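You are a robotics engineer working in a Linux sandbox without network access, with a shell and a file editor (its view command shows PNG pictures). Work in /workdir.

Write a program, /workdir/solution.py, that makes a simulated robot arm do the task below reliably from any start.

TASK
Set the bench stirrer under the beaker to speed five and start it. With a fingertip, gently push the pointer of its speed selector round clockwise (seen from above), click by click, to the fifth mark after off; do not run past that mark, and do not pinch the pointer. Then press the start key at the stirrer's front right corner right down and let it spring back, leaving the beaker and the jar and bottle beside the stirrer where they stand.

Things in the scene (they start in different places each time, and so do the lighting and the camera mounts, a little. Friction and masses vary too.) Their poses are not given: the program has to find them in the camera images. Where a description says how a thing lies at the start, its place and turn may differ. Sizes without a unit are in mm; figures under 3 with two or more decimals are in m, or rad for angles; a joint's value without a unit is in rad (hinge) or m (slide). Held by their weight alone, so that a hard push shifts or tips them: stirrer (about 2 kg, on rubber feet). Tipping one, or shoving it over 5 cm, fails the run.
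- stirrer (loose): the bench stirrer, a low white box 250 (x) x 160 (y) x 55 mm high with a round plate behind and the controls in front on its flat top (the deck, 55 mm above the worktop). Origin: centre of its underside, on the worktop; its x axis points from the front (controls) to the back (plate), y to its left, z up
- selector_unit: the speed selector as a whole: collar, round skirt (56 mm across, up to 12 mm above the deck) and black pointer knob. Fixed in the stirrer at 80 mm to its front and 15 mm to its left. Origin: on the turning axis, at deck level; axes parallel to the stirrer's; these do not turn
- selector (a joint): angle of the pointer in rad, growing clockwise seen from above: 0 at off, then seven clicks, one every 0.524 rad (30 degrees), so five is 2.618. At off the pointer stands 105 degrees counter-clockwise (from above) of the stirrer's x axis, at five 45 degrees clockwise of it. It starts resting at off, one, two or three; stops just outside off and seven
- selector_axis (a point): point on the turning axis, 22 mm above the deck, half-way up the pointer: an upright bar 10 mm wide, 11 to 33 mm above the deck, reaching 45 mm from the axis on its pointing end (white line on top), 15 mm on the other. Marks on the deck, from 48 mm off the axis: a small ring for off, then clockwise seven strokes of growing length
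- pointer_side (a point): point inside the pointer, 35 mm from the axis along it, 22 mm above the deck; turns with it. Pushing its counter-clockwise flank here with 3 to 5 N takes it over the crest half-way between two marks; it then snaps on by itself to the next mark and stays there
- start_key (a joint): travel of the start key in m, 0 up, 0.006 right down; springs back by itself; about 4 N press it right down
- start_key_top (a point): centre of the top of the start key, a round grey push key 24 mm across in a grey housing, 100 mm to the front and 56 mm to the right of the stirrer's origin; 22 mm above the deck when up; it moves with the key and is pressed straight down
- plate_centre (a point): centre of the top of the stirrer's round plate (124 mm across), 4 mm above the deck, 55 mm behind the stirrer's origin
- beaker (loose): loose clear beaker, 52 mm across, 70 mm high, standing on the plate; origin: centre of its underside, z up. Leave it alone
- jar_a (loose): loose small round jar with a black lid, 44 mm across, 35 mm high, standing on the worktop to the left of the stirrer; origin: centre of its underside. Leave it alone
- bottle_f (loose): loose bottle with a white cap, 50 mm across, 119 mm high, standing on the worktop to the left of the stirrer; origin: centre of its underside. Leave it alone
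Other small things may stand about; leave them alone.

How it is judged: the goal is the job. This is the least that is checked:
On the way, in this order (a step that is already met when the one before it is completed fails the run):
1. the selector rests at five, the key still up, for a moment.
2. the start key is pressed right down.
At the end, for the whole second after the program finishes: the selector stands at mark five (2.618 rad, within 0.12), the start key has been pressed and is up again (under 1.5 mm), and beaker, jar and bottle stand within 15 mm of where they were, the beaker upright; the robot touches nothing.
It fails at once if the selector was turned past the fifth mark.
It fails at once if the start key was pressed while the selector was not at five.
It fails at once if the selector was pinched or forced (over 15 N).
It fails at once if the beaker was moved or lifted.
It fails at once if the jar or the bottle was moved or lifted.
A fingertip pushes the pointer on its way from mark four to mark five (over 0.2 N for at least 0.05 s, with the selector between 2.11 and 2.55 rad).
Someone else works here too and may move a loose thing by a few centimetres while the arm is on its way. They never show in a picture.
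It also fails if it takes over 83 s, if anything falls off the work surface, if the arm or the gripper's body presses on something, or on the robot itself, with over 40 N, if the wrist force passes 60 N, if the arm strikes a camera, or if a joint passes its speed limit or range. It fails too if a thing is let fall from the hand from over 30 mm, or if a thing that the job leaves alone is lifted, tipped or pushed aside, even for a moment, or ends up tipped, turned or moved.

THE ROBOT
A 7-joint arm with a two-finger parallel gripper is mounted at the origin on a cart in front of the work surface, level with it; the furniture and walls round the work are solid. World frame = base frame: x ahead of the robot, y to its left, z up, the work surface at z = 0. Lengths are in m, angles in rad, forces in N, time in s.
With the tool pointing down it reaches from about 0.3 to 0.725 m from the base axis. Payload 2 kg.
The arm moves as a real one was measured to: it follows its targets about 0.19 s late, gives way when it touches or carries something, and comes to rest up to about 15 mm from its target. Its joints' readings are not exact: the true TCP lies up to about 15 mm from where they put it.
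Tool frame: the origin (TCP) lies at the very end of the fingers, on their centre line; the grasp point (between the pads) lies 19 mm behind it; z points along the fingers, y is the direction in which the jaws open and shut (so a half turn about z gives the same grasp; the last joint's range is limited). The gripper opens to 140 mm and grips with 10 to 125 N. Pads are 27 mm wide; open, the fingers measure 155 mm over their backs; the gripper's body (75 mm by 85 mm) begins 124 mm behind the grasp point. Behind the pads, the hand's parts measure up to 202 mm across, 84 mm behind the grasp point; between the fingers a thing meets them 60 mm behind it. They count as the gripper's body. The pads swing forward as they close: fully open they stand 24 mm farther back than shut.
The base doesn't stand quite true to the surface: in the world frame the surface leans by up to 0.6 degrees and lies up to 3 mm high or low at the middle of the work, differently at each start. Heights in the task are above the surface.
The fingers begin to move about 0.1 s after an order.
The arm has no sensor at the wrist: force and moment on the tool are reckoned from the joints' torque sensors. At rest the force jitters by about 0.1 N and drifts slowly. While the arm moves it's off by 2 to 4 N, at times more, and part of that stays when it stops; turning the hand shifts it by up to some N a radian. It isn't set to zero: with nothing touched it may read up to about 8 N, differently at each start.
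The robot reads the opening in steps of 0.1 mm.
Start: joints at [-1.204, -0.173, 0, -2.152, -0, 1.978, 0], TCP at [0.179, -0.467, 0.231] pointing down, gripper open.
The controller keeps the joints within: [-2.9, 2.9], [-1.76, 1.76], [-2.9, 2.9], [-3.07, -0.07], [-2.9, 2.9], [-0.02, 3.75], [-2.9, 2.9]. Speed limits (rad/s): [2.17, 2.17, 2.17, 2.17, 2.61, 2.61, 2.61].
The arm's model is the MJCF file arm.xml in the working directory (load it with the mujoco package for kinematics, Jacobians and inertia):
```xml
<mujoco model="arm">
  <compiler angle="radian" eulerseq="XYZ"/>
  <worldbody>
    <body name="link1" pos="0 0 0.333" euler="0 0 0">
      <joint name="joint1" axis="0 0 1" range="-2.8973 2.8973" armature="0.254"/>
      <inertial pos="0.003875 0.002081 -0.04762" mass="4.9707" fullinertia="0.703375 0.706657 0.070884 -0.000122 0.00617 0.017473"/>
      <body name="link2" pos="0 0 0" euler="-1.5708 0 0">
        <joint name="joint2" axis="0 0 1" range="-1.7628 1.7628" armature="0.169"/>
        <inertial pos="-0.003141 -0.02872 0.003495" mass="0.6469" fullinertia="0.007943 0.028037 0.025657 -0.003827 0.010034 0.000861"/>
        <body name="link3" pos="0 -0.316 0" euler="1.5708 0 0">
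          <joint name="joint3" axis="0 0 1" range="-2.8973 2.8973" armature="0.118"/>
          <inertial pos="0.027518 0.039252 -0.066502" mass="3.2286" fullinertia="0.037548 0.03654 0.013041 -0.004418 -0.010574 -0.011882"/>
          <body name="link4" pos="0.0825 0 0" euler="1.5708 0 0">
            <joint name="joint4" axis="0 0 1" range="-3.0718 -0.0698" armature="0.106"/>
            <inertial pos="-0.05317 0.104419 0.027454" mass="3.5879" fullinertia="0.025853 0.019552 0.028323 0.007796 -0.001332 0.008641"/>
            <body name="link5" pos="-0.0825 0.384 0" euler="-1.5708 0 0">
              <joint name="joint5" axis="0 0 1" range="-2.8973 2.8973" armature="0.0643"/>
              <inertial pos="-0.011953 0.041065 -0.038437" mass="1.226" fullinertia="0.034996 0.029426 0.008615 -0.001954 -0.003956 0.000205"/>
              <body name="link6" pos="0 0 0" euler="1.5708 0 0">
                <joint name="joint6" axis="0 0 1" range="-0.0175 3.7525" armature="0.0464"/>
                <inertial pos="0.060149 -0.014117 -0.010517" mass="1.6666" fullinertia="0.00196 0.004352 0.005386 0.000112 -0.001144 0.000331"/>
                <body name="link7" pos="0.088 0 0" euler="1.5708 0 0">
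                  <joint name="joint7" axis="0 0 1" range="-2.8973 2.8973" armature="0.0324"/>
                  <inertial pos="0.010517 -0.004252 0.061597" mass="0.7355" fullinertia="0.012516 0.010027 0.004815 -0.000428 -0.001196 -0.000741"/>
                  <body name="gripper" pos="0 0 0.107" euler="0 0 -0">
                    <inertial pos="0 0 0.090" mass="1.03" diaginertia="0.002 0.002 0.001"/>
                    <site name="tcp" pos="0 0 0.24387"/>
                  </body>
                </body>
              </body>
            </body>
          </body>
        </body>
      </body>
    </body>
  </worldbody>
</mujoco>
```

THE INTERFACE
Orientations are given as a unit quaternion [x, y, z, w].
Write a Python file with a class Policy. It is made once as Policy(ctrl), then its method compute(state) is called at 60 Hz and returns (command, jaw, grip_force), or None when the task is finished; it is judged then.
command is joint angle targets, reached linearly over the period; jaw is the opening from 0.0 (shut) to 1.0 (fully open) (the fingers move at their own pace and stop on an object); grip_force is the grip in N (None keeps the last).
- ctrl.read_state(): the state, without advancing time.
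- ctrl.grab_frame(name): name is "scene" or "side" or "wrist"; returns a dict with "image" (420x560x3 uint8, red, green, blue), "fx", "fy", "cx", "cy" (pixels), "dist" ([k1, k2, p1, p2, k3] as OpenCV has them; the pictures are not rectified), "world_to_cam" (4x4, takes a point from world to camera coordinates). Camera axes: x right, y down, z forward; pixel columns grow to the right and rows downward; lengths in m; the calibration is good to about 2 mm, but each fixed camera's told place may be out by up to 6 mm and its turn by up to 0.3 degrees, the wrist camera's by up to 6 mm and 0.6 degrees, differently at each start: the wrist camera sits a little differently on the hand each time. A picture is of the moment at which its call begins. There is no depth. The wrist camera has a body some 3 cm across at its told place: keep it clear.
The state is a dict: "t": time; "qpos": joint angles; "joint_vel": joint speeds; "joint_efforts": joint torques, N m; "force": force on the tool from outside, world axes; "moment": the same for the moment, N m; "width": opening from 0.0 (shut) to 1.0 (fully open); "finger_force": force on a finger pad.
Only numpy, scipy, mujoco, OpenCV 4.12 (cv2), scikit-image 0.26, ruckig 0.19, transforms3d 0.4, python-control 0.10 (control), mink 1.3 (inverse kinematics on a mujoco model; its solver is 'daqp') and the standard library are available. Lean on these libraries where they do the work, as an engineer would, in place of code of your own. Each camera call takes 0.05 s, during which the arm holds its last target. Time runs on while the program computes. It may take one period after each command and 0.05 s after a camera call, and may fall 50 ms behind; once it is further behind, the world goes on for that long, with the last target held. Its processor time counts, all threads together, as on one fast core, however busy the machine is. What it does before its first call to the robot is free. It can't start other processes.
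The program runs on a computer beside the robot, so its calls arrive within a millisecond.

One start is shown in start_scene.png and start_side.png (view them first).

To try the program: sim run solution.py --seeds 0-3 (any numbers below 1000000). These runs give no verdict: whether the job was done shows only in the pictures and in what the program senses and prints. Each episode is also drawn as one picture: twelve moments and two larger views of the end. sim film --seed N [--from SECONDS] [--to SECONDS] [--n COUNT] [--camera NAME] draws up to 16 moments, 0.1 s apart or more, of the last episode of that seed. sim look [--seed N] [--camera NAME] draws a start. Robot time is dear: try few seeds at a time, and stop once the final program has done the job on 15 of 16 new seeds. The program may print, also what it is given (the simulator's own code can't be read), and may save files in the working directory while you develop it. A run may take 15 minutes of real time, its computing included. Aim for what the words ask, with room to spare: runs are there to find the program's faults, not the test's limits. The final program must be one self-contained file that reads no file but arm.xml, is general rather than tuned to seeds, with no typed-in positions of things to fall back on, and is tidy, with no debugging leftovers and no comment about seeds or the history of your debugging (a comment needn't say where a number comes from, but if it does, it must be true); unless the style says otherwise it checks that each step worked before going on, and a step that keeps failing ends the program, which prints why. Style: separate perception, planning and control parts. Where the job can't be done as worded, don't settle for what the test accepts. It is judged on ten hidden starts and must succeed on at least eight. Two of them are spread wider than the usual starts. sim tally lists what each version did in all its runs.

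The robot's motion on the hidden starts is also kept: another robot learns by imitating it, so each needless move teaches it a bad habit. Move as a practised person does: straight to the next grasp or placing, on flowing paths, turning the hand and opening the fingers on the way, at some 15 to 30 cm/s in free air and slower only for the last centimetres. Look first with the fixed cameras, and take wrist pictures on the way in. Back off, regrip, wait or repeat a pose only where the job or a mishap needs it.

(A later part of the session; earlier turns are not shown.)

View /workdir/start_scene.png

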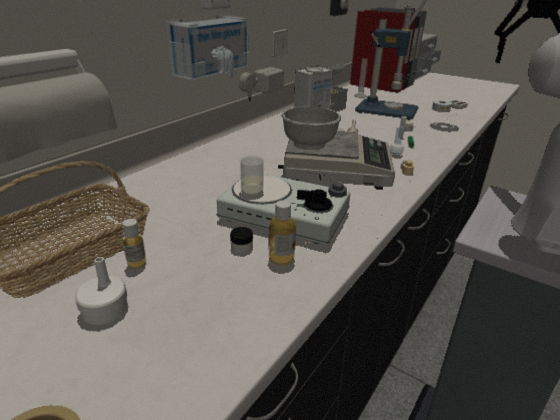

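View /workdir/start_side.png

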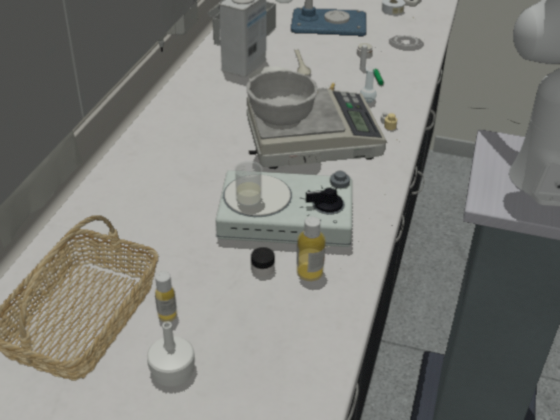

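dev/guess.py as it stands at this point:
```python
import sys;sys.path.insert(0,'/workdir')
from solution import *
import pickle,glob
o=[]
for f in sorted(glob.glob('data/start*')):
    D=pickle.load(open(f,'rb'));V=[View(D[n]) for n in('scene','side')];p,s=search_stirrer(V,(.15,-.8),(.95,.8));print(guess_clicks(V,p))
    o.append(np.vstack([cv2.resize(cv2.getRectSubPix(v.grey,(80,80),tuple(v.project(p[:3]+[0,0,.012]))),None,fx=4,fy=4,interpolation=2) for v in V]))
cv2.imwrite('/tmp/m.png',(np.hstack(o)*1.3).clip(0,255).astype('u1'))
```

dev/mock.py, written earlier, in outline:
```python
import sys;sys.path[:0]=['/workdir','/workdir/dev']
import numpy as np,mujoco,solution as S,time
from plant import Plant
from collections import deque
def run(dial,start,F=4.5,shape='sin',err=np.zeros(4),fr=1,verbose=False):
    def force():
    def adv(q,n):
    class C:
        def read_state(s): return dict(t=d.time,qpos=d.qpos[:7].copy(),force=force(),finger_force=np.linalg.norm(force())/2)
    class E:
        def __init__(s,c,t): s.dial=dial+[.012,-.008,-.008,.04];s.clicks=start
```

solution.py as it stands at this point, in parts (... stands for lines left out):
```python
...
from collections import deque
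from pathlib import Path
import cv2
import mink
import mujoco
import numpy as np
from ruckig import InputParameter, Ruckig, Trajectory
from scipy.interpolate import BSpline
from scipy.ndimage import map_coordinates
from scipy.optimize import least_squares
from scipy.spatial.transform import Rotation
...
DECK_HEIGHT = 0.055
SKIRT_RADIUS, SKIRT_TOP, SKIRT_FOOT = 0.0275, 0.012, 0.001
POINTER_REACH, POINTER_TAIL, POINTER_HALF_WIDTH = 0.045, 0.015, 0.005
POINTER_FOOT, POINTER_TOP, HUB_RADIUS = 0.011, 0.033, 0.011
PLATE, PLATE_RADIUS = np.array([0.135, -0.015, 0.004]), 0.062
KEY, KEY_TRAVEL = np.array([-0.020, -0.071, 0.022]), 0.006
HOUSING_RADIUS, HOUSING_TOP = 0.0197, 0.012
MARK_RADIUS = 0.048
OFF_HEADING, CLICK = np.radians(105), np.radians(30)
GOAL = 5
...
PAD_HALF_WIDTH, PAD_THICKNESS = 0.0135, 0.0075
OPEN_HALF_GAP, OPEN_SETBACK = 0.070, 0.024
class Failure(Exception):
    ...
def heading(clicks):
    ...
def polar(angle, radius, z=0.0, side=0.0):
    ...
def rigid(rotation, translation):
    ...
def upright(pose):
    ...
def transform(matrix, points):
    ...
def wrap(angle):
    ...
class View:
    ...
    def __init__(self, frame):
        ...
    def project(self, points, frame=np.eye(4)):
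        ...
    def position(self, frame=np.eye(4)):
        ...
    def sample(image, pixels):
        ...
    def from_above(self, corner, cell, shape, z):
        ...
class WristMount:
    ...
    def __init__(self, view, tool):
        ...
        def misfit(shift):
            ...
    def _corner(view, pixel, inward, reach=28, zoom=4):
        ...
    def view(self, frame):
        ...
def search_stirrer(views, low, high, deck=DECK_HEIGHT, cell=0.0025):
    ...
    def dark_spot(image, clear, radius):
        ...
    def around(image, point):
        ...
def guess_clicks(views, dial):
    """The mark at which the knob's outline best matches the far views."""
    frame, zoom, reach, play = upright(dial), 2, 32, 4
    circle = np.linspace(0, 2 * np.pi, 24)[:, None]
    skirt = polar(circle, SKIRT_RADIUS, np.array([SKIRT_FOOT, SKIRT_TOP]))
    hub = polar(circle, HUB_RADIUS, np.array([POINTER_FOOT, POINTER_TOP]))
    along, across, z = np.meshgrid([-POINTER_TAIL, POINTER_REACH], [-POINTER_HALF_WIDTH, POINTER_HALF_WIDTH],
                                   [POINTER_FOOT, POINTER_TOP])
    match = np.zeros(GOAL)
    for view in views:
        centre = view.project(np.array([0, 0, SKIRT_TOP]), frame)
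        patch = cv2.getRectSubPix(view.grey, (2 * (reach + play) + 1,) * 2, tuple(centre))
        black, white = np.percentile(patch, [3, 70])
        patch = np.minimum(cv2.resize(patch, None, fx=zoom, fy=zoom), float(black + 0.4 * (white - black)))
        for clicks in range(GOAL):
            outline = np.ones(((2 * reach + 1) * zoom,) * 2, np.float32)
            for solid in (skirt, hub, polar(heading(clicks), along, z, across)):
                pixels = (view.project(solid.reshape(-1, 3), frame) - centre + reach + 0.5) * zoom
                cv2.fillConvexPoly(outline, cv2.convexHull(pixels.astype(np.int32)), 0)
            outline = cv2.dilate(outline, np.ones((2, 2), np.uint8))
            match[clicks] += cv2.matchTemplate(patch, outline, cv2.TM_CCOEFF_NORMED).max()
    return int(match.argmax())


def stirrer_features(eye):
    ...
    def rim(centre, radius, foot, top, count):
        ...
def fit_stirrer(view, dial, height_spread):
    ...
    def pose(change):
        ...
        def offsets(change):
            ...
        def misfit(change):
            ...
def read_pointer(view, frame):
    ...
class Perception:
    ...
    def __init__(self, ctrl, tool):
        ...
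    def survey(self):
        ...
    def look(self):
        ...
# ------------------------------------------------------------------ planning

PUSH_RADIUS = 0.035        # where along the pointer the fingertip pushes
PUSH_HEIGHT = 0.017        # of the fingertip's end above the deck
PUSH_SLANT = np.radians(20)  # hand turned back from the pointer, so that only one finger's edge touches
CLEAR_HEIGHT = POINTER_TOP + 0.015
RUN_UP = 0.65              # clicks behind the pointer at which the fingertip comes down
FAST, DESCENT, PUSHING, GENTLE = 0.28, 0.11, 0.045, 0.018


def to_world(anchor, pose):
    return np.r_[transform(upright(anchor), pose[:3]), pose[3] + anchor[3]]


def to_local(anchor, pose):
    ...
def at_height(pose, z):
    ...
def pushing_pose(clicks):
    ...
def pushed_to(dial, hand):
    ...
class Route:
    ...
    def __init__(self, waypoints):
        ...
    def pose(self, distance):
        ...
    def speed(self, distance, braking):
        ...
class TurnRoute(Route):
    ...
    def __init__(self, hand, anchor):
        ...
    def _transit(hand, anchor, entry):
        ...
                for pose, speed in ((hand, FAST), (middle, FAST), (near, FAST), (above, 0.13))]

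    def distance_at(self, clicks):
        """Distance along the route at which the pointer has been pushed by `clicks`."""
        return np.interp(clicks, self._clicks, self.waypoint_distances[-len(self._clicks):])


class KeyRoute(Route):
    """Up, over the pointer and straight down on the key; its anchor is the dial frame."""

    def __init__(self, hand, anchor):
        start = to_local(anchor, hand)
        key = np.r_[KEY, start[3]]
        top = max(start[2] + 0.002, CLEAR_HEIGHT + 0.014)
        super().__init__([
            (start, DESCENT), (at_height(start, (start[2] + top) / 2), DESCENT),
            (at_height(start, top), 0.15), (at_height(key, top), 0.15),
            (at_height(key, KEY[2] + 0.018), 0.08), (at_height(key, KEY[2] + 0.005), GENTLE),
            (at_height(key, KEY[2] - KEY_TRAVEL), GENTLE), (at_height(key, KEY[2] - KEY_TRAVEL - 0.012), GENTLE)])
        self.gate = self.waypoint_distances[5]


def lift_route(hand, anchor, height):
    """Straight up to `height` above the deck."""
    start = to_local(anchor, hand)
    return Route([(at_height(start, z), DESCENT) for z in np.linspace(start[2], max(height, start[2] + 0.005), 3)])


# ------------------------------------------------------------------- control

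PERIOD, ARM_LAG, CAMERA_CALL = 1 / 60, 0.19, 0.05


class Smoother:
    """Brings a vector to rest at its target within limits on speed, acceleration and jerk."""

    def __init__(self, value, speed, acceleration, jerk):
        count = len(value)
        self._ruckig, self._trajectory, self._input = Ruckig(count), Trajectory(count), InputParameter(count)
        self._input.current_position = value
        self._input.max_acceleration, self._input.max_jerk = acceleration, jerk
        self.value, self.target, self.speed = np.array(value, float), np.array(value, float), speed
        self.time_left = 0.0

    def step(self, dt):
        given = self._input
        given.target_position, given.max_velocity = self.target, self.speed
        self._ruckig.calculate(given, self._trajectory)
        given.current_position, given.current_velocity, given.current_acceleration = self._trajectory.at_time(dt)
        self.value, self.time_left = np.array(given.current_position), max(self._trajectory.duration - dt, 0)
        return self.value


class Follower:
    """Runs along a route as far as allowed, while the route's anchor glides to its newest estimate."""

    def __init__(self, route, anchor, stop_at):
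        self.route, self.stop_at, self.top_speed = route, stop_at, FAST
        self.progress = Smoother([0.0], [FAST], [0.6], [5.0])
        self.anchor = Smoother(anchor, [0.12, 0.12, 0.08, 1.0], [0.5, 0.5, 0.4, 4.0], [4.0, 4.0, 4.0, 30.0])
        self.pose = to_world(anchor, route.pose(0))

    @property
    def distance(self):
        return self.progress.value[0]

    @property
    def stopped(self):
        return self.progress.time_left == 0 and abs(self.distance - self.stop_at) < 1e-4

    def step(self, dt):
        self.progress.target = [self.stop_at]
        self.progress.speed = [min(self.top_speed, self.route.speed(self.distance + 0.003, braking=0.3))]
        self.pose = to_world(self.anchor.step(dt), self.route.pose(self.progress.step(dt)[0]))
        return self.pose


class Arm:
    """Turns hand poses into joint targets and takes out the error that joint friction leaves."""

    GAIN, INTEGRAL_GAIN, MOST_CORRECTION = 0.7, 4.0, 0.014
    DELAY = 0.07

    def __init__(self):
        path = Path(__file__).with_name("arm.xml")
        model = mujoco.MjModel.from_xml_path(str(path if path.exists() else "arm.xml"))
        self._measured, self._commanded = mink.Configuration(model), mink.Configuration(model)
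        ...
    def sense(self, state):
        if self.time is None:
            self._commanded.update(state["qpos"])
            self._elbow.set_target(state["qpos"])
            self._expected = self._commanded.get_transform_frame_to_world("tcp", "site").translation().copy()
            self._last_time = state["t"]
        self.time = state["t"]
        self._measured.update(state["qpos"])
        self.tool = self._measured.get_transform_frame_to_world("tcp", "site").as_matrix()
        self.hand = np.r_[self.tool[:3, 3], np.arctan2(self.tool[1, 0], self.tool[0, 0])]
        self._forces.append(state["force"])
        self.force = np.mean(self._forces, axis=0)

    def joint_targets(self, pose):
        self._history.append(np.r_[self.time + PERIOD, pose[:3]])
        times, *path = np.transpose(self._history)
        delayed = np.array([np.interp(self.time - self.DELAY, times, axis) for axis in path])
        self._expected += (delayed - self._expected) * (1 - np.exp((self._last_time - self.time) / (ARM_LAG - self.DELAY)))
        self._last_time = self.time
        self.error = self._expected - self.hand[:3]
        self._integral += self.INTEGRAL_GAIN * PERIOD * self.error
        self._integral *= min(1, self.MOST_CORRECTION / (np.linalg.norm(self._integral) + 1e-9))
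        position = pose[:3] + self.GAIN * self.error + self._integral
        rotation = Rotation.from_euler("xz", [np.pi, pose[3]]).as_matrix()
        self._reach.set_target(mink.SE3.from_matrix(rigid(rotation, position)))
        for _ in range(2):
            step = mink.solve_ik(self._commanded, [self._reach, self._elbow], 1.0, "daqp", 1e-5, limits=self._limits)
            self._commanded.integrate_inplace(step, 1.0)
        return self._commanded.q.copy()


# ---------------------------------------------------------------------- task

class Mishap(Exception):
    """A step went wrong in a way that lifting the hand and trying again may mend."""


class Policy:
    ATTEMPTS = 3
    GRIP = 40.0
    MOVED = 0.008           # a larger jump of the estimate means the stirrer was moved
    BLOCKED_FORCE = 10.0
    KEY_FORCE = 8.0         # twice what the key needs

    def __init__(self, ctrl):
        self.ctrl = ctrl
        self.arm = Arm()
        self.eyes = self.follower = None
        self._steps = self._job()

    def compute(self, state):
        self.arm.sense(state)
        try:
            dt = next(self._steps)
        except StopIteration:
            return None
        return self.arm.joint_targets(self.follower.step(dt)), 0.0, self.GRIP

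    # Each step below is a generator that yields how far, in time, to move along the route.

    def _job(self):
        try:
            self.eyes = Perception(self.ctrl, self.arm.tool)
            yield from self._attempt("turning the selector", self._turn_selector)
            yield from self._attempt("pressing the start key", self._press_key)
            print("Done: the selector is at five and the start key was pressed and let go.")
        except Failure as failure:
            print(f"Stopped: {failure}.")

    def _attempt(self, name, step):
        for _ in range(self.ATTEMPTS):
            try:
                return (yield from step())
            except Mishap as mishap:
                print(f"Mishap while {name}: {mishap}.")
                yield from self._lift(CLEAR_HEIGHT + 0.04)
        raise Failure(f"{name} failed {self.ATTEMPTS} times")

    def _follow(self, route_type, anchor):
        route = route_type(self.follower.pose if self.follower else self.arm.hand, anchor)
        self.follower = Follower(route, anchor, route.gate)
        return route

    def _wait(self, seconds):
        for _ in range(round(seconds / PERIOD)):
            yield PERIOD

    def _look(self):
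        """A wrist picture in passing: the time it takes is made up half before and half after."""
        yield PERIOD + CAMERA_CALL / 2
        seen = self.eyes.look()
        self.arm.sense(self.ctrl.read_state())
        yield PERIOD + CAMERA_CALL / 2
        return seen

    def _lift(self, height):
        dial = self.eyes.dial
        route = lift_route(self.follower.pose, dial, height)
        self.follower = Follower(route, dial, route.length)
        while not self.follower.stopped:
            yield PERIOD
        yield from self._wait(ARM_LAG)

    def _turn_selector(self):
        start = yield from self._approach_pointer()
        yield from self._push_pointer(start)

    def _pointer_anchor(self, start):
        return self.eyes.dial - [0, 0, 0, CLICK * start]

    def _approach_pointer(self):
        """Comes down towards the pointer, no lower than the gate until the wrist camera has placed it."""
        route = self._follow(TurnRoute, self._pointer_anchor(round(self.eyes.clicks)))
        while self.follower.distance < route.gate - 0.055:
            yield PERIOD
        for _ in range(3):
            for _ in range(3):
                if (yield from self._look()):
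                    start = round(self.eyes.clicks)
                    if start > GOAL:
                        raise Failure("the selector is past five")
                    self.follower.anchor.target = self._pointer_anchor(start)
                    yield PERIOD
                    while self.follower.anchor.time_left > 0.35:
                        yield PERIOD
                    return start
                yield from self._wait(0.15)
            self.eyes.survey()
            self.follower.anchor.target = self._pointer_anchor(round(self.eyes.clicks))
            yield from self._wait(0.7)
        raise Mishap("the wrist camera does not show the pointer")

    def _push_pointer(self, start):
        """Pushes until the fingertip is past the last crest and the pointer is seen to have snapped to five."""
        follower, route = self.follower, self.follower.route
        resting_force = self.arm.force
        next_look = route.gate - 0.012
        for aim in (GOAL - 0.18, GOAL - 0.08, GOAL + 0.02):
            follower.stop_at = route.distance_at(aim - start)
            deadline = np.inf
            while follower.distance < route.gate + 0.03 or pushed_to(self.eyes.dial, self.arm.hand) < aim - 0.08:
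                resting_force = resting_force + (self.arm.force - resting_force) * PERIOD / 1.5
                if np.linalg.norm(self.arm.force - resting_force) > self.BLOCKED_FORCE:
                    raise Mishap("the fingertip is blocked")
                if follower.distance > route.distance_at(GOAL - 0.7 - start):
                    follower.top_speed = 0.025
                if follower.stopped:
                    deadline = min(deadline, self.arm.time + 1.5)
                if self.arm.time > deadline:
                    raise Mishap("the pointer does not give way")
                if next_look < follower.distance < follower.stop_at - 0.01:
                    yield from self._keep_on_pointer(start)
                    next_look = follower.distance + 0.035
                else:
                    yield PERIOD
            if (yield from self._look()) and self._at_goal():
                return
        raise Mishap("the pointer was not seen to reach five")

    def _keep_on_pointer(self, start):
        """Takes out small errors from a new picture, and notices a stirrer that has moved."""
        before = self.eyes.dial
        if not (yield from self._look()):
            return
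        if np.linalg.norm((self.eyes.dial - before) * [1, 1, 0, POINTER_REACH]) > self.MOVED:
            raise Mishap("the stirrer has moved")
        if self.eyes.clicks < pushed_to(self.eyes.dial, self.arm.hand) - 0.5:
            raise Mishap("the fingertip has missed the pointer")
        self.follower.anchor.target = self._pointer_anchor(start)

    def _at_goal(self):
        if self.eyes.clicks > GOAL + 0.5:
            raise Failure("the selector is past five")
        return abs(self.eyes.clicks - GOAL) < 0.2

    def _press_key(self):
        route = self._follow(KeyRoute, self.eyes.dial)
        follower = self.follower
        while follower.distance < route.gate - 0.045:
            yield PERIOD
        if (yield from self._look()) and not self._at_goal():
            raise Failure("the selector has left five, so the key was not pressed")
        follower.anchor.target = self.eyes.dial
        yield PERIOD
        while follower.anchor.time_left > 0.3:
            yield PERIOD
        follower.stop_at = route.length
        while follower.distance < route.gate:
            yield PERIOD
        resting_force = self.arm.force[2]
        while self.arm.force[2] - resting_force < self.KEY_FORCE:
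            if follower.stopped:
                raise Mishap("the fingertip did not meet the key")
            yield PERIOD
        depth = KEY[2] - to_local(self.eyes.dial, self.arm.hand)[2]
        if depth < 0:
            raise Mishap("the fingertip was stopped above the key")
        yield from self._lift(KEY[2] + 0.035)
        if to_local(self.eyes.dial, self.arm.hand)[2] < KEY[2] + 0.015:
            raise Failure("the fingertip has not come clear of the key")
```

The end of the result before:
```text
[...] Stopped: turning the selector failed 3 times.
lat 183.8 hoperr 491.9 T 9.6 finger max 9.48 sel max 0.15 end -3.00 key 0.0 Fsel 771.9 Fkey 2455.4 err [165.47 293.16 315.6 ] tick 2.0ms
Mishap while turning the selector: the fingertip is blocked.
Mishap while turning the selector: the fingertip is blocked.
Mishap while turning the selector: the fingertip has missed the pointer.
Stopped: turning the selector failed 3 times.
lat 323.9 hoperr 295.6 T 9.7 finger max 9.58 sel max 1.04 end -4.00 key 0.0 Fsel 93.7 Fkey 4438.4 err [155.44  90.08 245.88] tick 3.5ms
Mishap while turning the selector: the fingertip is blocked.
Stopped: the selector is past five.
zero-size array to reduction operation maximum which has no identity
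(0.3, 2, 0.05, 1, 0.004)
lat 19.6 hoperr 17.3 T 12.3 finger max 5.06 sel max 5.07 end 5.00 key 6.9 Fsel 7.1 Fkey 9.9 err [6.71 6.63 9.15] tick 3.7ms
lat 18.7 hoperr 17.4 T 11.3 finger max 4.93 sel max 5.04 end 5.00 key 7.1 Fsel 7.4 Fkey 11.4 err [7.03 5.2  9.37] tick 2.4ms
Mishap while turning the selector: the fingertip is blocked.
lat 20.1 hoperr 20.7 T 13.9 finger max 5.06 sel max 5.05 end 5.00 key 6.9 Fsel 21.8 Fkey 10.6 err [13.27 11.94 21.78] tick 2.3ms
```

```bash
cd /workdir; cat > dev/guess2.py <<'E'
import sys;sys.path.insert(0,'/workdir')
from solution import *
import pickle,glob
o=[]
for f,c in zip(sorted(glob.glob('data/start*')),(1,2,2,2,2,3)):
    D=pickle.load(open(f,'rb'));V=[View(D[n]) for n in('scene','side')];p,s=search_stirrer(V,(.15,-.8),(.95,.8));r=[]
    circle = np.linspace(0, 2 * np.pi, 24)[:, None]
    along, across, z = np.meshgrid([-POINTER_TAIL, POINTER_REACH], [-POINTER_HALF_WIDTH, POINTER_HALF_WIDTH],[POINTER_FOOT, POINTER_TOP])
    for v in V:
        ce=v.project(p[:3]+[0,0,.012]);im=cv2.cvtColor((cv2.resize(cv2.getRectSubPix(v.grey,(81,81),tuple(ce)),None,fx=4,fy=4,interpolation=2)*1.3).clip(0,255).astype('u1'),8)
        for so in(polar(circle, SKIRT_RADIUS, np.array([SKIRT_FOOT, SKIRT_TOP])),polar(circle, HUB_RADIUS, np.array([POINTER_FOOT, POINTER_TOP])),polar(heading(c), along, z, across)):
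            cv2.polylines(im,[cv2.convexHull(((v.project(so.reshape(-1,3),upright(p))-ce+40.5)*4).astype('i4'))],True,(0,0,255))
        r.append(im)
    o.append(np.vstack(r))
cv2.imwrite('/tmp/m.png',np.hstack(o))
E
python dev/guess2.py
```

View /tmp/m.png

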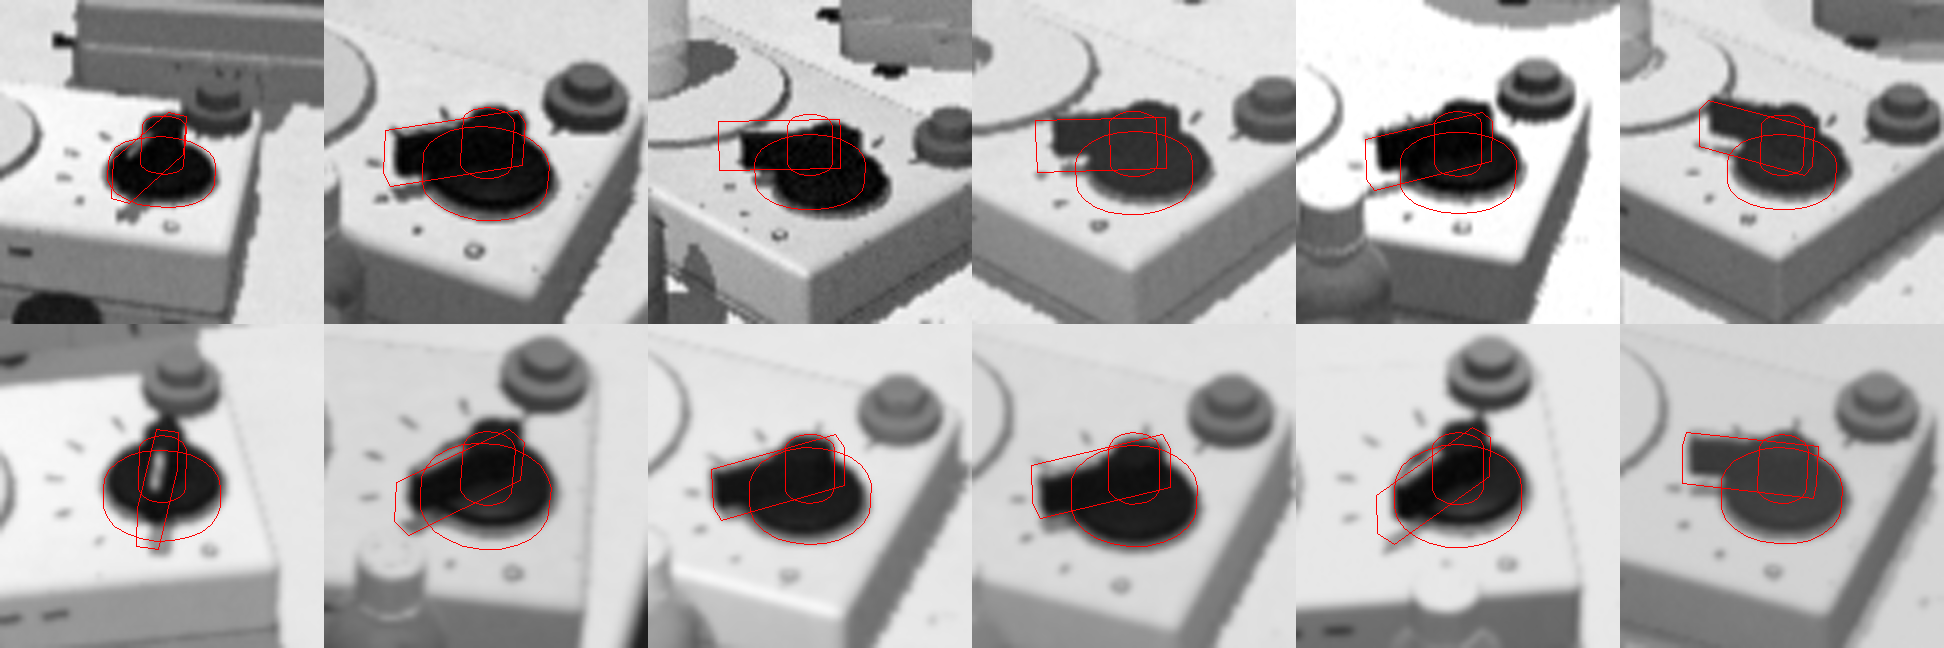

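```bash
cd /workdir; python - <<'E'
s=open('solution.py').read()
s=s.replace("upright(dial), 2, 32, 4","upright(dial), 2, 32, 8").replace("skirt = polar(circle, SKIRT_RADIUS, np.array([SKIRT_FOOT, SKIRT_TOP]))","skirt = polar(circle, SKIRT_RADIUS, SKIRT_TOP * np.array([0.45, 0.8]))")
s=s.replace("np.meshgrid([-POINTER_TAIL, POINTER_REACH], [-POINTER_HALF_WIDTH, POINTER_HALF_WIDTH],\n                                   [POINTER_FOOT, POINTER_TOP])","np.meshgrid([-POINTER_TAIL, POINTER_REACH], np.array([-0.7, 0.7]) * POINTER_HALF_WIDTH,\n                                   [POINTER_FOOT, POINTER_TOP])")
a=s.index('    def joint_targets');b=s.index('        rotation = Rotation.from_euler("xz"')
s=s[:a]+'''    def unload(self):
        """Forgets the error built up against something that did not give way."""
        self._history.clear()
        self._integral[2] = 0

    def joint_targets(self, pose):
        self._history.append(np.r_[self.time + PERIOD, pose[:3]])
        times, *path = np.transpose(self._history)
        self.error = np.array([np.interp(self.time - ARM_LAG, times, axis) for axis in path]) - self.hand[:3]
        self._integral += self.INTEGRAL_GAIN * PERIOD * self.error
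        self._integral *= min(1, self.MOST_CORRECTION / (np.linalg.norm(self._integral) + 1e-9))
        position = pose[:3] + self.GAIN * self.error + self._integral
'''+s[b:]
s=s.replace("0.7, 4.0, 0.014\n    DELAY = 0.07","0.6, 4.0, 0.016")
s=s.replace('''            self._expected = self._commanded.get_transform_frame_to_world("tcp", "site").translation().copy()
            self._last_time = state["t"]
''','')
s=s.replace('''        self.force = np.mean(self._forces, axis=0)
''','''        self.force = np.mean(self._forces, axis=0)
        self.touch = 2 * state["finger_force"]  # that reading is about half the load on the shut fingertips
''')
a=s.index('class KeyRoute');b=s.index('def lift_route')
s=s[:a]+'''class KeyRoute(Route):
    """Up and away from the pointer, over it, and straight down on the key; its anchor is the dial frame."""

    def __init__(self, hand, anchor):
        start = to_local(anchor, hand)
        away = start + np.r_[polar(start[3], 0, side=0.004), 0]
        key = np.r_[KEY, start[3]]
        top = max(start[2] + 0.002, CLEAR_HEIGHT + 0.014)
        super().__init__([
            (start, DESCENT), (at_height(away, 0.85 * start[2] + 0.15 * top), DESCENT),
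            (at_height(away, top), DESCENT), (at_height(key, top), 0.14),
            (at_height(key, KEY[2] + 0.014), 0.06), (at_height(key, KEY[2] + 0.002), GENTLE),
            (at_height(key, KEY[2] - KEY_TRAVEL), GENTLE), (at_height(key, KEY[2] - KEY_TRAVEL - 0.016), GENTLE)])
        self.crossing, self.gate = self.waypoint_distances[[2, 4]]


'''+s[b:]
s=s.replace("0.28, 0.11, 0.045, 0.018","0.28, 0.11, 0.045, 0.022")
s=s[:s.index('class Policy')]+'''class Policy:
    ATTEMPTS = 4
    GRIP = 40.0
    MOVED = 0.008           # a larger jump of the estimate means that the stirrer was moved
    BLOCKED_FORCE = 10.0    # twice the most that a click needs
    KEY_FORCE = 7.0         # well above what the key's spring takes
    PAST_CREST = GOAL - 0.42

    def __init__(self, ctrl):
        self.ctrl = ctrl
        self.arm = Arm()
        self.eyes = self.follower = None
        self._steps = self._job()

    def compute(self, state):
        self.arm.sense(state)
        dt = next(self._steps, None)
        if dt is None:
            return None
        return self.arm.joint_targets(self.follower.step(dt)), 0.0, self.GRIP

    # The steps are generators: each yields the time by which to advance along the route.

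    def _job(self):
        try:
            self.eyes = Perception(self.ctrl, self.arm.tool)
            for _ in range(self.ATTEMPTS):
                try:
                    if not self._at_goal():
                        start = yield from self._approach_pointer()
                        yield from self._push_pointer(start)
                    yield from self._approach_key()
                    yield from self._press_key()
                    print("Done: the selector is at five and the start key was pressed and let go.")
                    return
                except Mishap as mishap:
                    print(f"Mishap: {mishap}.")
                    yield from self._lift(CLEAR_HEIGHT + 0.04)
            raise Failure(f"{self.ATTEMPTS} attempts ended in a mishap")
        except Failure as failure:
            print(f"Stopped: {failure}.")

    def _at_goal(self):
        if self.eyes.clicks > GOAL + 0.5:
            raise Failure("the selector is past five")
        return abs(self.eyes.clicks - GOAL) < 0.2

    def _follow(self, route_type, anchor):
        route = route_type(self.follower.pose if self.follower else self.arm.hand, anchor)
        self.follower = Follower(route, anchor, route.gate)
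        return route

    def _wait(self, seconds):
        for _ in range(round(seconds / PERIOD)):
            yield PERIOD

    def _run_to(self, distance):
        while self.follower.distance < distance:
            yield PERIOD

    def _re_aim(self, anchor):
        """Shifts the route to a new estimate, and returns when little of the shift is left."""
        self.follower.anchor.target = anchor
        yield PERIOD
        while self.follower.anchor.time_left > 0.3:
            yield PERIOD

    def _look(self):
        """A wrist picture in passing: the time it takes is made up half before and half after."""
        yield PERIOD + CAMERA_CALL / 2
        seen = self.eyes.look()
        self.arm.sense(self.ctrl.read_state())
        yield PERIOD + CAMERA_CALL / 2
        return seen

    def _look_until_seen(self):
        for _ in range(3):
            if (yield from self._look()):
                return True
            yield from self._wait(0.12)
        return False

    def _lift(self, height):
        dial = self.eyes.dial
        route = lift_route(np.r_[self.arm.hand[:3], self.follower.pose[3]], dial, height)
        self.follower = Follower(route, dial, route.length)
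        self.arm.unload()
        while not self.follower.stopped:
            yield PERIOD
        yield from self._wait(ARM_LAG)

    def _pointer_anchor(self, start):
        return self.eyes.dial - [0, 0, 0, CLICK * start]

    def _approach_pointer(self):
        """Comes down behind the pointer, no lower than the gate until the wrist camera has placed it."""
        route = self._follow(TurnRoute, self._pointer_anchor(self.eyes.clicks))
        yield from self._run_to(route.gate - 0.065)
        if not (yield from self._look_until_seen()):
            self.eyes.survey()
            raise Mishap("the wrist camera does not show the pointer")
        start = self.eyes.clicks
        if start > GOAL - 0.2:
            raise Mishap("the pointer needs no more pushing")
        yield from self._re_aim(self._pointer_anchor(start))
        return start

    def _push_pointer(self, start):
        """Pushes round until the fingertip is past the last crest and the pointer has snapped away from it."""
        follower, route = self.follower, self.follower.route
        next_look, held = route.gate - 0.012, 0.0
        aims = [GOAL - 0.27, GOAL - 0.15, GOAL - 0.03]
        while True:
            follower.stop_at = route.distance_at(aims[0] - start)
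            if follower.distance > route.distance_at(GOAL - 0.8 - start):
                follower.top_speed = GENTLE
                if pushed_to(self.eyes.dial, self.arm.hand) > self.PAST_CREST and self.arm.touch < 0.5:
                    return
            if self.arm.touch > self.BLOCKED_FORCE or np.linalg.norm(self.arm.error) > 0.025:
                raise Mishap("the fingertip is blocked")
            held = held + PERIOD if follower.stopped else 0.0
            if held > 0.7:
                aims, held = aims[1:], 0.0
                if not aims:
                    raise Mishap("the pointer does not snap to five")
            if next_look < follower.distance < route.distance_at(GOAL - 0.7 - start):
                yield from self._keep_on_pointer(start)
                next_look = follower.distance + 0.04
            else:
                yield PERIOD

    def _keep_on_pointer(self, start):
        """Takes out small errors from a new picture, and notices a stirrer that has moved."""
        before = self.eyes.dial
        seen = yield from self._look()
        if np.linalg.norm((self.eyes.dial - before) * [1, 1, 0, POINTER_REACH]) > self.MOVED:
            raise Mishap("the stirrer has moved")
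        low = to_local(self.eyes.dial, self.arm.hand)[2] < POINTER_TOP
        if seen and low and self.eyes.clicks < pushed_to(self.eyes.dial, self.arm.hand) - 0.6:
            raise Mishap("the fingertip has missed the pointer")
        self.follower.anchor.target = self._pointer_anchor(start)

    def _approach_key(self):
        """Crosses to the key, no lower than the gate until the pointer is seen to rest at five."""
        route = self._follow(KeyRoute, self.eyes.dial)
        yield from self._run_to(route.crossing + 0.02)
        if not (yield from self._look_until_seen()):
            self.eyes.survey()
            raise Mishap("the wrist camera does not show the pointer")
        if not self._at_goal():
            raise Mishap("the selector is not at five")
        yield from self._re_aim(self.eyes.dial)

    def _press_key(self):
        """Presses until the key is felt to bottom, then rises clear of it."""
        follower = self.follower
        follower.stop_at = follower.route.length
        yield from self._run_to(follower.route.gate)
        resting_force = self.arm.force[2]
        while self.arm.touch < self.KEY_FORCE:
            if follower.stopped or self.arm.force[2] - resting_force > 3 * self.KEY_FORCE:
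                raise Mishap("the fingertip did not feel the key")
            yield PERIOD
        depth = KEY[2] - to_local(self.eyes.dial, self.arm.hand)[2]
        if abs(depth - KEY_TRAVEL) > 0.005:
            raise Mishap("the fingertip did not stop at the key's full travel")
        yield from self._wait(0.08)
        yield from self._lift(KEY[2] + 0.03)
        if self.arm.touch > 0.5 or to_local(self.eyes.dial, self.arm.hand)[2] < KEY[2] + 0.01:
            raise Failure("the fingertip has not come clear of the key")
'''
s=s.replace("    return int(match.argmax())","    print(match)\n    return int(match.argmax())")
open('solution.py','w').write(s)
E
python dev/guess.py; sed -i '/^    print(match)/d' solution.py
cat > dev/tune.py <<'E'
from mock import *
run(np.array([.43,.33,.055,.2]),3,4,verbose=True)
for sh,F in(('sin',3),('sin',5),('sq',5)):
  for dial,st,fr in(([.34,.43,.055,.1],0,1),([.45,.3,.055,.36],1,1),([.52,.42,.055,-.5],3,1.3)): run(np.array(dial),st,F,sh,fr=fr)
for e in([.003,0,0,0],[-.003,0,0,0],[0,.003,.003,0],[0,-.003,-.003,0]): run(np.array([.43,.33,.055,.2]),2,4,err=np.array(e))
E
python dev/tune.py | grep -v Done | tail -n +34
```

```text
[1.77036566 1.78478295 1.63810784 1.51815146 1.49142724]
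1
[1.69553298 1.69350797 1.78459072 1.59998739 1.50610244]
2
[1.69910675 1.7417236  1.85193515 1.71898967 1.5718959 ]
2
[1.68846381 1.73739326 1.83709013 1.6827178  1.55559516]
2
[1.65685719 1.6674431  1.72208875 1.55849832 1.47717774]
2
[1.58758831 1.53059316 1.61129594 1.78727901 1.60603142]
3
[  3.22  -7.15 -99.83 144.1    2.87   1.45   1.24   6.79   3.     0.     0.     0.     0.     0.47 260.64]
[  3.32   0.9  -75.69 140.96   2.41   1.73   0.9    6.68   3.     0.     0.     0.     0.     0.48 253.42]
[  3.42   9.42 -52.41 138.52   1.2    1.56   0.02   6.47   3.     0.     0.     0.     0.     0.49 245.45]
[  3.52  17.55 -30.42 135.75  -0.04   1.13  -0.31   6.1    3.     0.     0.     0.     0.     0.46 227.58]
[  3.62  24.15 -10.79 131.8   -0.52   0.84   0.64   5.45   3.     0.     0.     0.     0.     0.42 197.76]
[  3.72  29.08   5.45 126.19  -0.37   0.82   1.14   4.5    3.     0.     0.     0.     0.     0.37 167.42]
[  3.87  35.71  22.66 113.85  -1.63   0.24   0.39   3.37   3.     0.     0.     0.     0.     0.3  140.88]
[  3.97  38.55  28.19 102.54  -2.69   0.34  -1.64   3.11   3.     0.     0.     0.     0.     0.24 128.84]
[  4.07  40.82  30.32  90.54  -4.38  -1.06   0.05   3.04   3.     0.     0.     0.     0.     0.23 121.01]
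[  4.17  41.16  31.47  79.19  -5.5   -1.15   0.83   2.99   3.     0.     0.     0.     0.     0.21 108.83]
[ 4.32 36.06 34.95 65.64 -6.06  0.17  1.28  2.76  3.    0.    0.    0.    0.    0.2  95.28]
[ 4.42 31.91 38.56 58.68 -4.05 -0.33 -2.06  2.51  3.    0.    0.    0.    0.    0.23 84.42]
[ 4.52 29.12 41.15 51.04 -0.97 -2.09 -3.4   2.32  3.    0.    0.    0.    0.    0.25 88.42]
[  4.62  27.38  41.17  41.61   0.74  -1.77  -3.09   2.26   3.     0.     0.     0.     0.     0.23 100.24]
[ 4.72 26.74 39.3  31.71  0.99  0.19  0.08  2.32  3.    0.    0.    0.    0.    0.17 98.47]
[ 4.82 26.82 37.38 23.61  0.52  2.05  2.2   2.41  3.    0.    0.    0.    0.    0.12 69.45]
[ 4.92 27.56 36.75 18.87  0.14  2.26  2.    2.45  3.    0.    0.    0.    0.    0.47 34.84]
[ 5.07 28.85 35.99 17.47  2.84  0.32 -0.46  2.47  3.    0.    0.    0.    0.    0.72 21.87]
[ 5.17 31.65 34.74 18.85  4.17 -1.69 -1.85  2.57  3.    0.    0.    0.    0.    0.79 41.89]
[ 5.27 35.7  31.3  19.68  2.53 -1.34 -2.68  2.79  3.    0.    0.    0.    0.    0.79 63.56]
[ 5.37 40.08 25.73 19.11  0.35  0.23 -2.11  3.1   3.14  0.   -2.78  2.69  1.99  0.83 66.61]
[ 5.47 42.55 22.81 18.67  0.27 -0.71 -1.67  3.23  3.23  0.   -2.49  2.94  1.79  0.87 19.82]
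[ 5.57 43.67 22.17 18.6   1.64 -3.87 -1.6   3.23  3.23  0.   -2.2   3.57  1.76  0.86 13.06]
[ 5.67 45.   20.41 18.57  2.26 -6.2  -1.57  3.27  3.3   0.   -3.04  3.35  1.85  0.83 31.94]
[ 5.77 47.1  15.59 18.3   1.15 -5.87 -1.3   3.48  3.54  0.    0.    0.    0.    0.77 71.92]
[  5.87  50.48   5.21  16.67  -2.68  -0.5    0.33   3.95   4.03   0.    -1.62   1.88   0.     0.77 131.49]
[ 5.97 52.6  -4.56 14.49 -5.55  4.39  2.51  4.32  4.34  0.    0.    0.    0.    0.78 65.36]
[ 6.07 53.34 -6.5  14.1  -5.93  1.97  2.9   4.36  4.35  0.    1.72  2.24 -1.46  0.44  6.7 ]
[ 6.17 53.73 -6.26 14.21 -6.08 -0.02  2.79  4.32  4.32  0.    2.23  2.56 -1.27  0.28  3.7 ]
[ 6.27 53.96 -6.14 14.29 -6.27 -0.35  2.71  4.3   4.29  0.    2.86  2.73 -1.07  0.37  2.2 ]
[ 6.37 53.96 -6.14 14.66 -6.13 -2.23  2.34  4.28  4.27  0.    3.65  3.51 -1.32  0.41  6.92]
[ 6.47 53.18 -6.47 15.7  -5.37 -3.9   1.3   4.29  4.29  0.    4.57  3.75 -0.93  0.42 18.27]
[ 6.57 51.59 -7.32 17.35 -4.02 -4.9  -0.35  4.33  4.35  0.    0.    0.    0.    0.35 28.46]
[ 6.67 49.17 -9.81 18.6  -2.26 -4.02 -1.6   4.48  4.54  0.    0.    0.    0.    0.17 49.67]
[  6.77  43.16 -14.75  16.84   2.61   1.55   0.16   4.89   4.99   0.     0.     0.     0.     0.19  87.23]
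[  6.87  40.17 -17.31  15.42   5.02   4.66   1.58   5.12   5.11   0.     1.36   2.25  -1.54   0.04   3.66]
[  6.97  40.59 -17.13  15.78   4.67   4.59   1.55   5.09   5.07   0.     1.46   2.03  -2.5    0.03  13.7 ]
[  7.07  42.87 -16.17  18.12   2.77   4.72   2.98   4.95   5.     0.     0.     0.     0.     0.09  45.98]
[  7.17  44.72 -15.38  24.7    1.28   5.27   5.55   4.85   5.     0.     0.     0.     0.     0.23  90.2 ]
[  7.27  46.28 -14.54  36.49  -0.03   4.7    4.75   4.76   5.     0.     0.     0.     0.     0.26 136.11]
[  7.37  46.25 -14.42  50.45  -1.83   2.07   1.11   4.76   5.     0.     0.     0.     0.     0.27 136.07]
[  7.52  40.67 -16.74  64.89  -5.62  -6.54  -5.52   5.07   5.     0.     0.     0.     0.     0.33  92.09]
[  7.62  29.49 -22.47  65.65  -2.71  -8.11  -4.36   5.85   5.     0.     0.     0.     0.     0.44 150.89]
[  7.72  15.34 -32.85  62.48   1.7   -5.22  -0.51   6.75   5.     0.     0.     0.     0.     0.46 188.96]
[  7.82   2.96 -45.87  59.91   3.98   0.1    1.94   7.15   5.     0.     0.     0.     0.     0.4  167.96]
[  7.92  -5.16 -57.49  59.82   2.     2.71   1.15   7.27   5.     0.     0.     0.     0.     0.34 123.74]
[  8.02 -10.82 -65.61  59.9   -1.49   1.65  -1.3    7.32   5.     0.     0.     0.     0.     0.32  82.04]
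[  8.12 -15.63 -69.44  56.07  -3.35  -1.55  -3.52   7.39   5.     0.     0.     0.     0.     0.28  80.86]
[  8.22 -20.73 -71.27  47.58   0.66   0.41  -3.66   7.47   5.     0.     0.     0.     0.     0.27 110.64]
[  8.32 -25.78 -73.08  38.93   5.25   3.19  -1.85   7.55   5.     0.     0.     0.     0.     0.2   87.76]
[  8.42 -27.44 -73.68  33.37   6.76   4.11  -0.57   7.58   5.     0.     0.     0.     0.     0.12  41.88]
[  8.52 -25.85 -73.12  30.33   5.31   3.24  -1.28   7.55   5.     0.     0.     0.     0.     0.09  32.94]
[  8.62 -23.98 -72.46  27.76   3.61   2.22  -1.21   7.52   5.     0.     0.     0.     0.     0.09  32.47]
[  8.72 -22.42 -71.91  25.04   2.19   1.37  -0.86   7.5    5.     0.     0.     0.     0.     0.09  31.32]
[  8.82 -21.45 -71.57  22.19   1.31   0.85  -0.22   7.49   5.     0.32  -0.17  -0.12   0.29   0.07  29.33]
[  8.92 -20.9  -71.38  19.78   0.8    0.56  -0.03   7.48   5.     2.43  -0.34  -0.21   1.51   0.05  20.1 ]
[  9.02 -20.05 -71.09  18.63   0.03   0.1   -1.11   7.46   5.     3.34  -0.48  -0.29   2.03   0.05  12.74]
[  9.12 -18.96 -70.7   17.93  -0.96  -0.5   -2.67   7.44   5.     4.01  -0.59  -0.36   2.44   0.06  14.86]
[  9.22 -17.74 -70.27  16.65  -2.07  -1.17  -3.65   7.42   5.     5.37  -0.64  -0.38   3.3    0.08  21.29]
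[  9.32 -16.44 -69.81  14.73  -3.26  -1.87  -3.98   7.4    5.     6.44  -0.35  -0.21   5.49   0.09  22.45]
[  9.42 -14.73 -69.21  13.6   -0.51  -0.31   0.31   7.37   5.     6.74  -0.32  -0.19   8.49   0.09  19.7 ]
[  9.52 -12.87 -68.54  14.49  -2.2   -1.32  -0.57   7.34   5.     6.22  -0.51  -0.31   4.15   0.05  41.5 ]
[  9.62 -11.26 -67.97  16.32  -3.67  -2.21  -2.34   7.31   5.     4.99   0.05   0.03   2.96   0.04  11.69]
[  9.72 -12.35 -68.36  17.46  -2.67  -1.61  -1.08   7.33   5.     3.7    0.36   0.21   2.11   0.13  27.15]
[  9.82 -14.82 -69.23  21.13  -0.42  -0.26   3.05   7.37   5.     0.11   0.     0.     0.     0.23  59.13]
[  9.92 -17.15 -70.04  28.65   1.7    1.     6.36   7.41   5.     0.     0.     0.     0.     0.28  95.43]
[ 10.02 -16.68 -69.86  40.17   1.28   0.72   5.06   7.41   5.     0.     0.     0.     0.     0.24 125.63]
[ 10.12 -14.15 -68.94  51.42  -1.03  -0.68  -0.43   7.36   5.     0.     0.     0.     0.     0.12  99.14]
lat 9.3 hoperr 9.1 T 10.2 finger max 5.12 sel max 5.12 end 5.00 key 6.8 Fsel 7.9 Fkey 8.8 err [6.3  6.47 5.79] tick 0.8ms
lat 9.1 hoperr 7.4 T 12.0 finger max 4.86 sel max 5.04 end 5.00 key 6.8 Fsel 5.5 Fkey 9.9 err [5.99 6.93 3.65] tick 0.8ms
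lat 9.2 hoperr 9.0 T 11.1 finger max 5.01 sel max 5.03 end 5.00 key 6.8 Fsel 4.8 Fkey 8.8 err [4.56 6.58 3.13] tick 0.8ms
lat 9.7 hoperr 10.3 T 10.4 finger max 5.05 sel max 5.05 end 5.00 key 6.9 Fsel 6.3 Fkey 10.5 err [5.26 5.93 5.99] tick 0.8ms
lat 9.1 hoperr 7.0 T 11.8 finger max 4.65 sel max 5.06 end 5.00 key 6.9 Fsel 9.1 Fkey 9.6 err [6.88 8.14 4.34] tick 0.8ms
lat 9.2 hoperr 8.8 T 11.1 finger max 5.07 sel max 5.07 end 5.00 key 6.8 Fsel 7.0 Fkey 8.9 err [6.51 6.65 2.66] tick 0.8ms
Mishap: the fingertip is blocked.
lat 9.5 hoperr 10.5 T 13.5 finger max 5.08 sel max 5.07 end 5.00 key 6.9 Fsel 10.2 Fkey 9.8 err [5.11 9.06 8.03] tick 0.8ms
Mishap: the fingertip is blocked.
lat 8.8 hoperr 6.3 T 15.6 finger max 5.08 sel max 5.08 end 5.00 key 6.9 Fsel 15.1 Fkey 9.7 err [6.88 7.35 9.98] tick 1.4ms
lat 9.1 hoperr 8.7 T 11.1 finger max 5.09 sel max 5.09 end 5.00 key 6.8 Fsel 8.9 Fkey 8.9 err [6.58 7.13 2.66] tick 0.8ms
lat 9.5 hoperr 8.0 T 10.4 finger max 5.05 sel max 5.07 end 5.00 key 6.9 Fsel 9.3 Fkey 10.0 err [5.24 8.02 5.51] tick 0.8ms
Mishap: the fingertip is blocked.
lat 12.4 hoperr 9.4 T 14.4 finger max 4.94 sel max 5.05 end 5.00 key 7.0 Fsel 57.3 Fkey 10.7 err [8.46 6.04 8.5 ] tick 0.8ms
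lat 10.8 hoperr 8.9 T 10.7 finger max 5.12 sel max 5.12 end 5.00 key 6.9 Fsel 8.2 Fkey 10.3 err [4.94 5.5  4.57] tick 0.8ms
lat 11.1 hoperr 8.8 T 11.0 finger max 5.02 sel max 5.04 end 5.00 key 6.8 Fsel 7.1 Fkey 8.7 err [4.8  6.82 4.06] tick 0.9ms
lat 9.5 hoperr 9.8 T 10.4 finger max 5.02 sel max 5.05 end 5.00 key 6.8 Fsel 8.1 Fkey 9.7 err [4.79 6.61 4.96] tick 0.9ms
```

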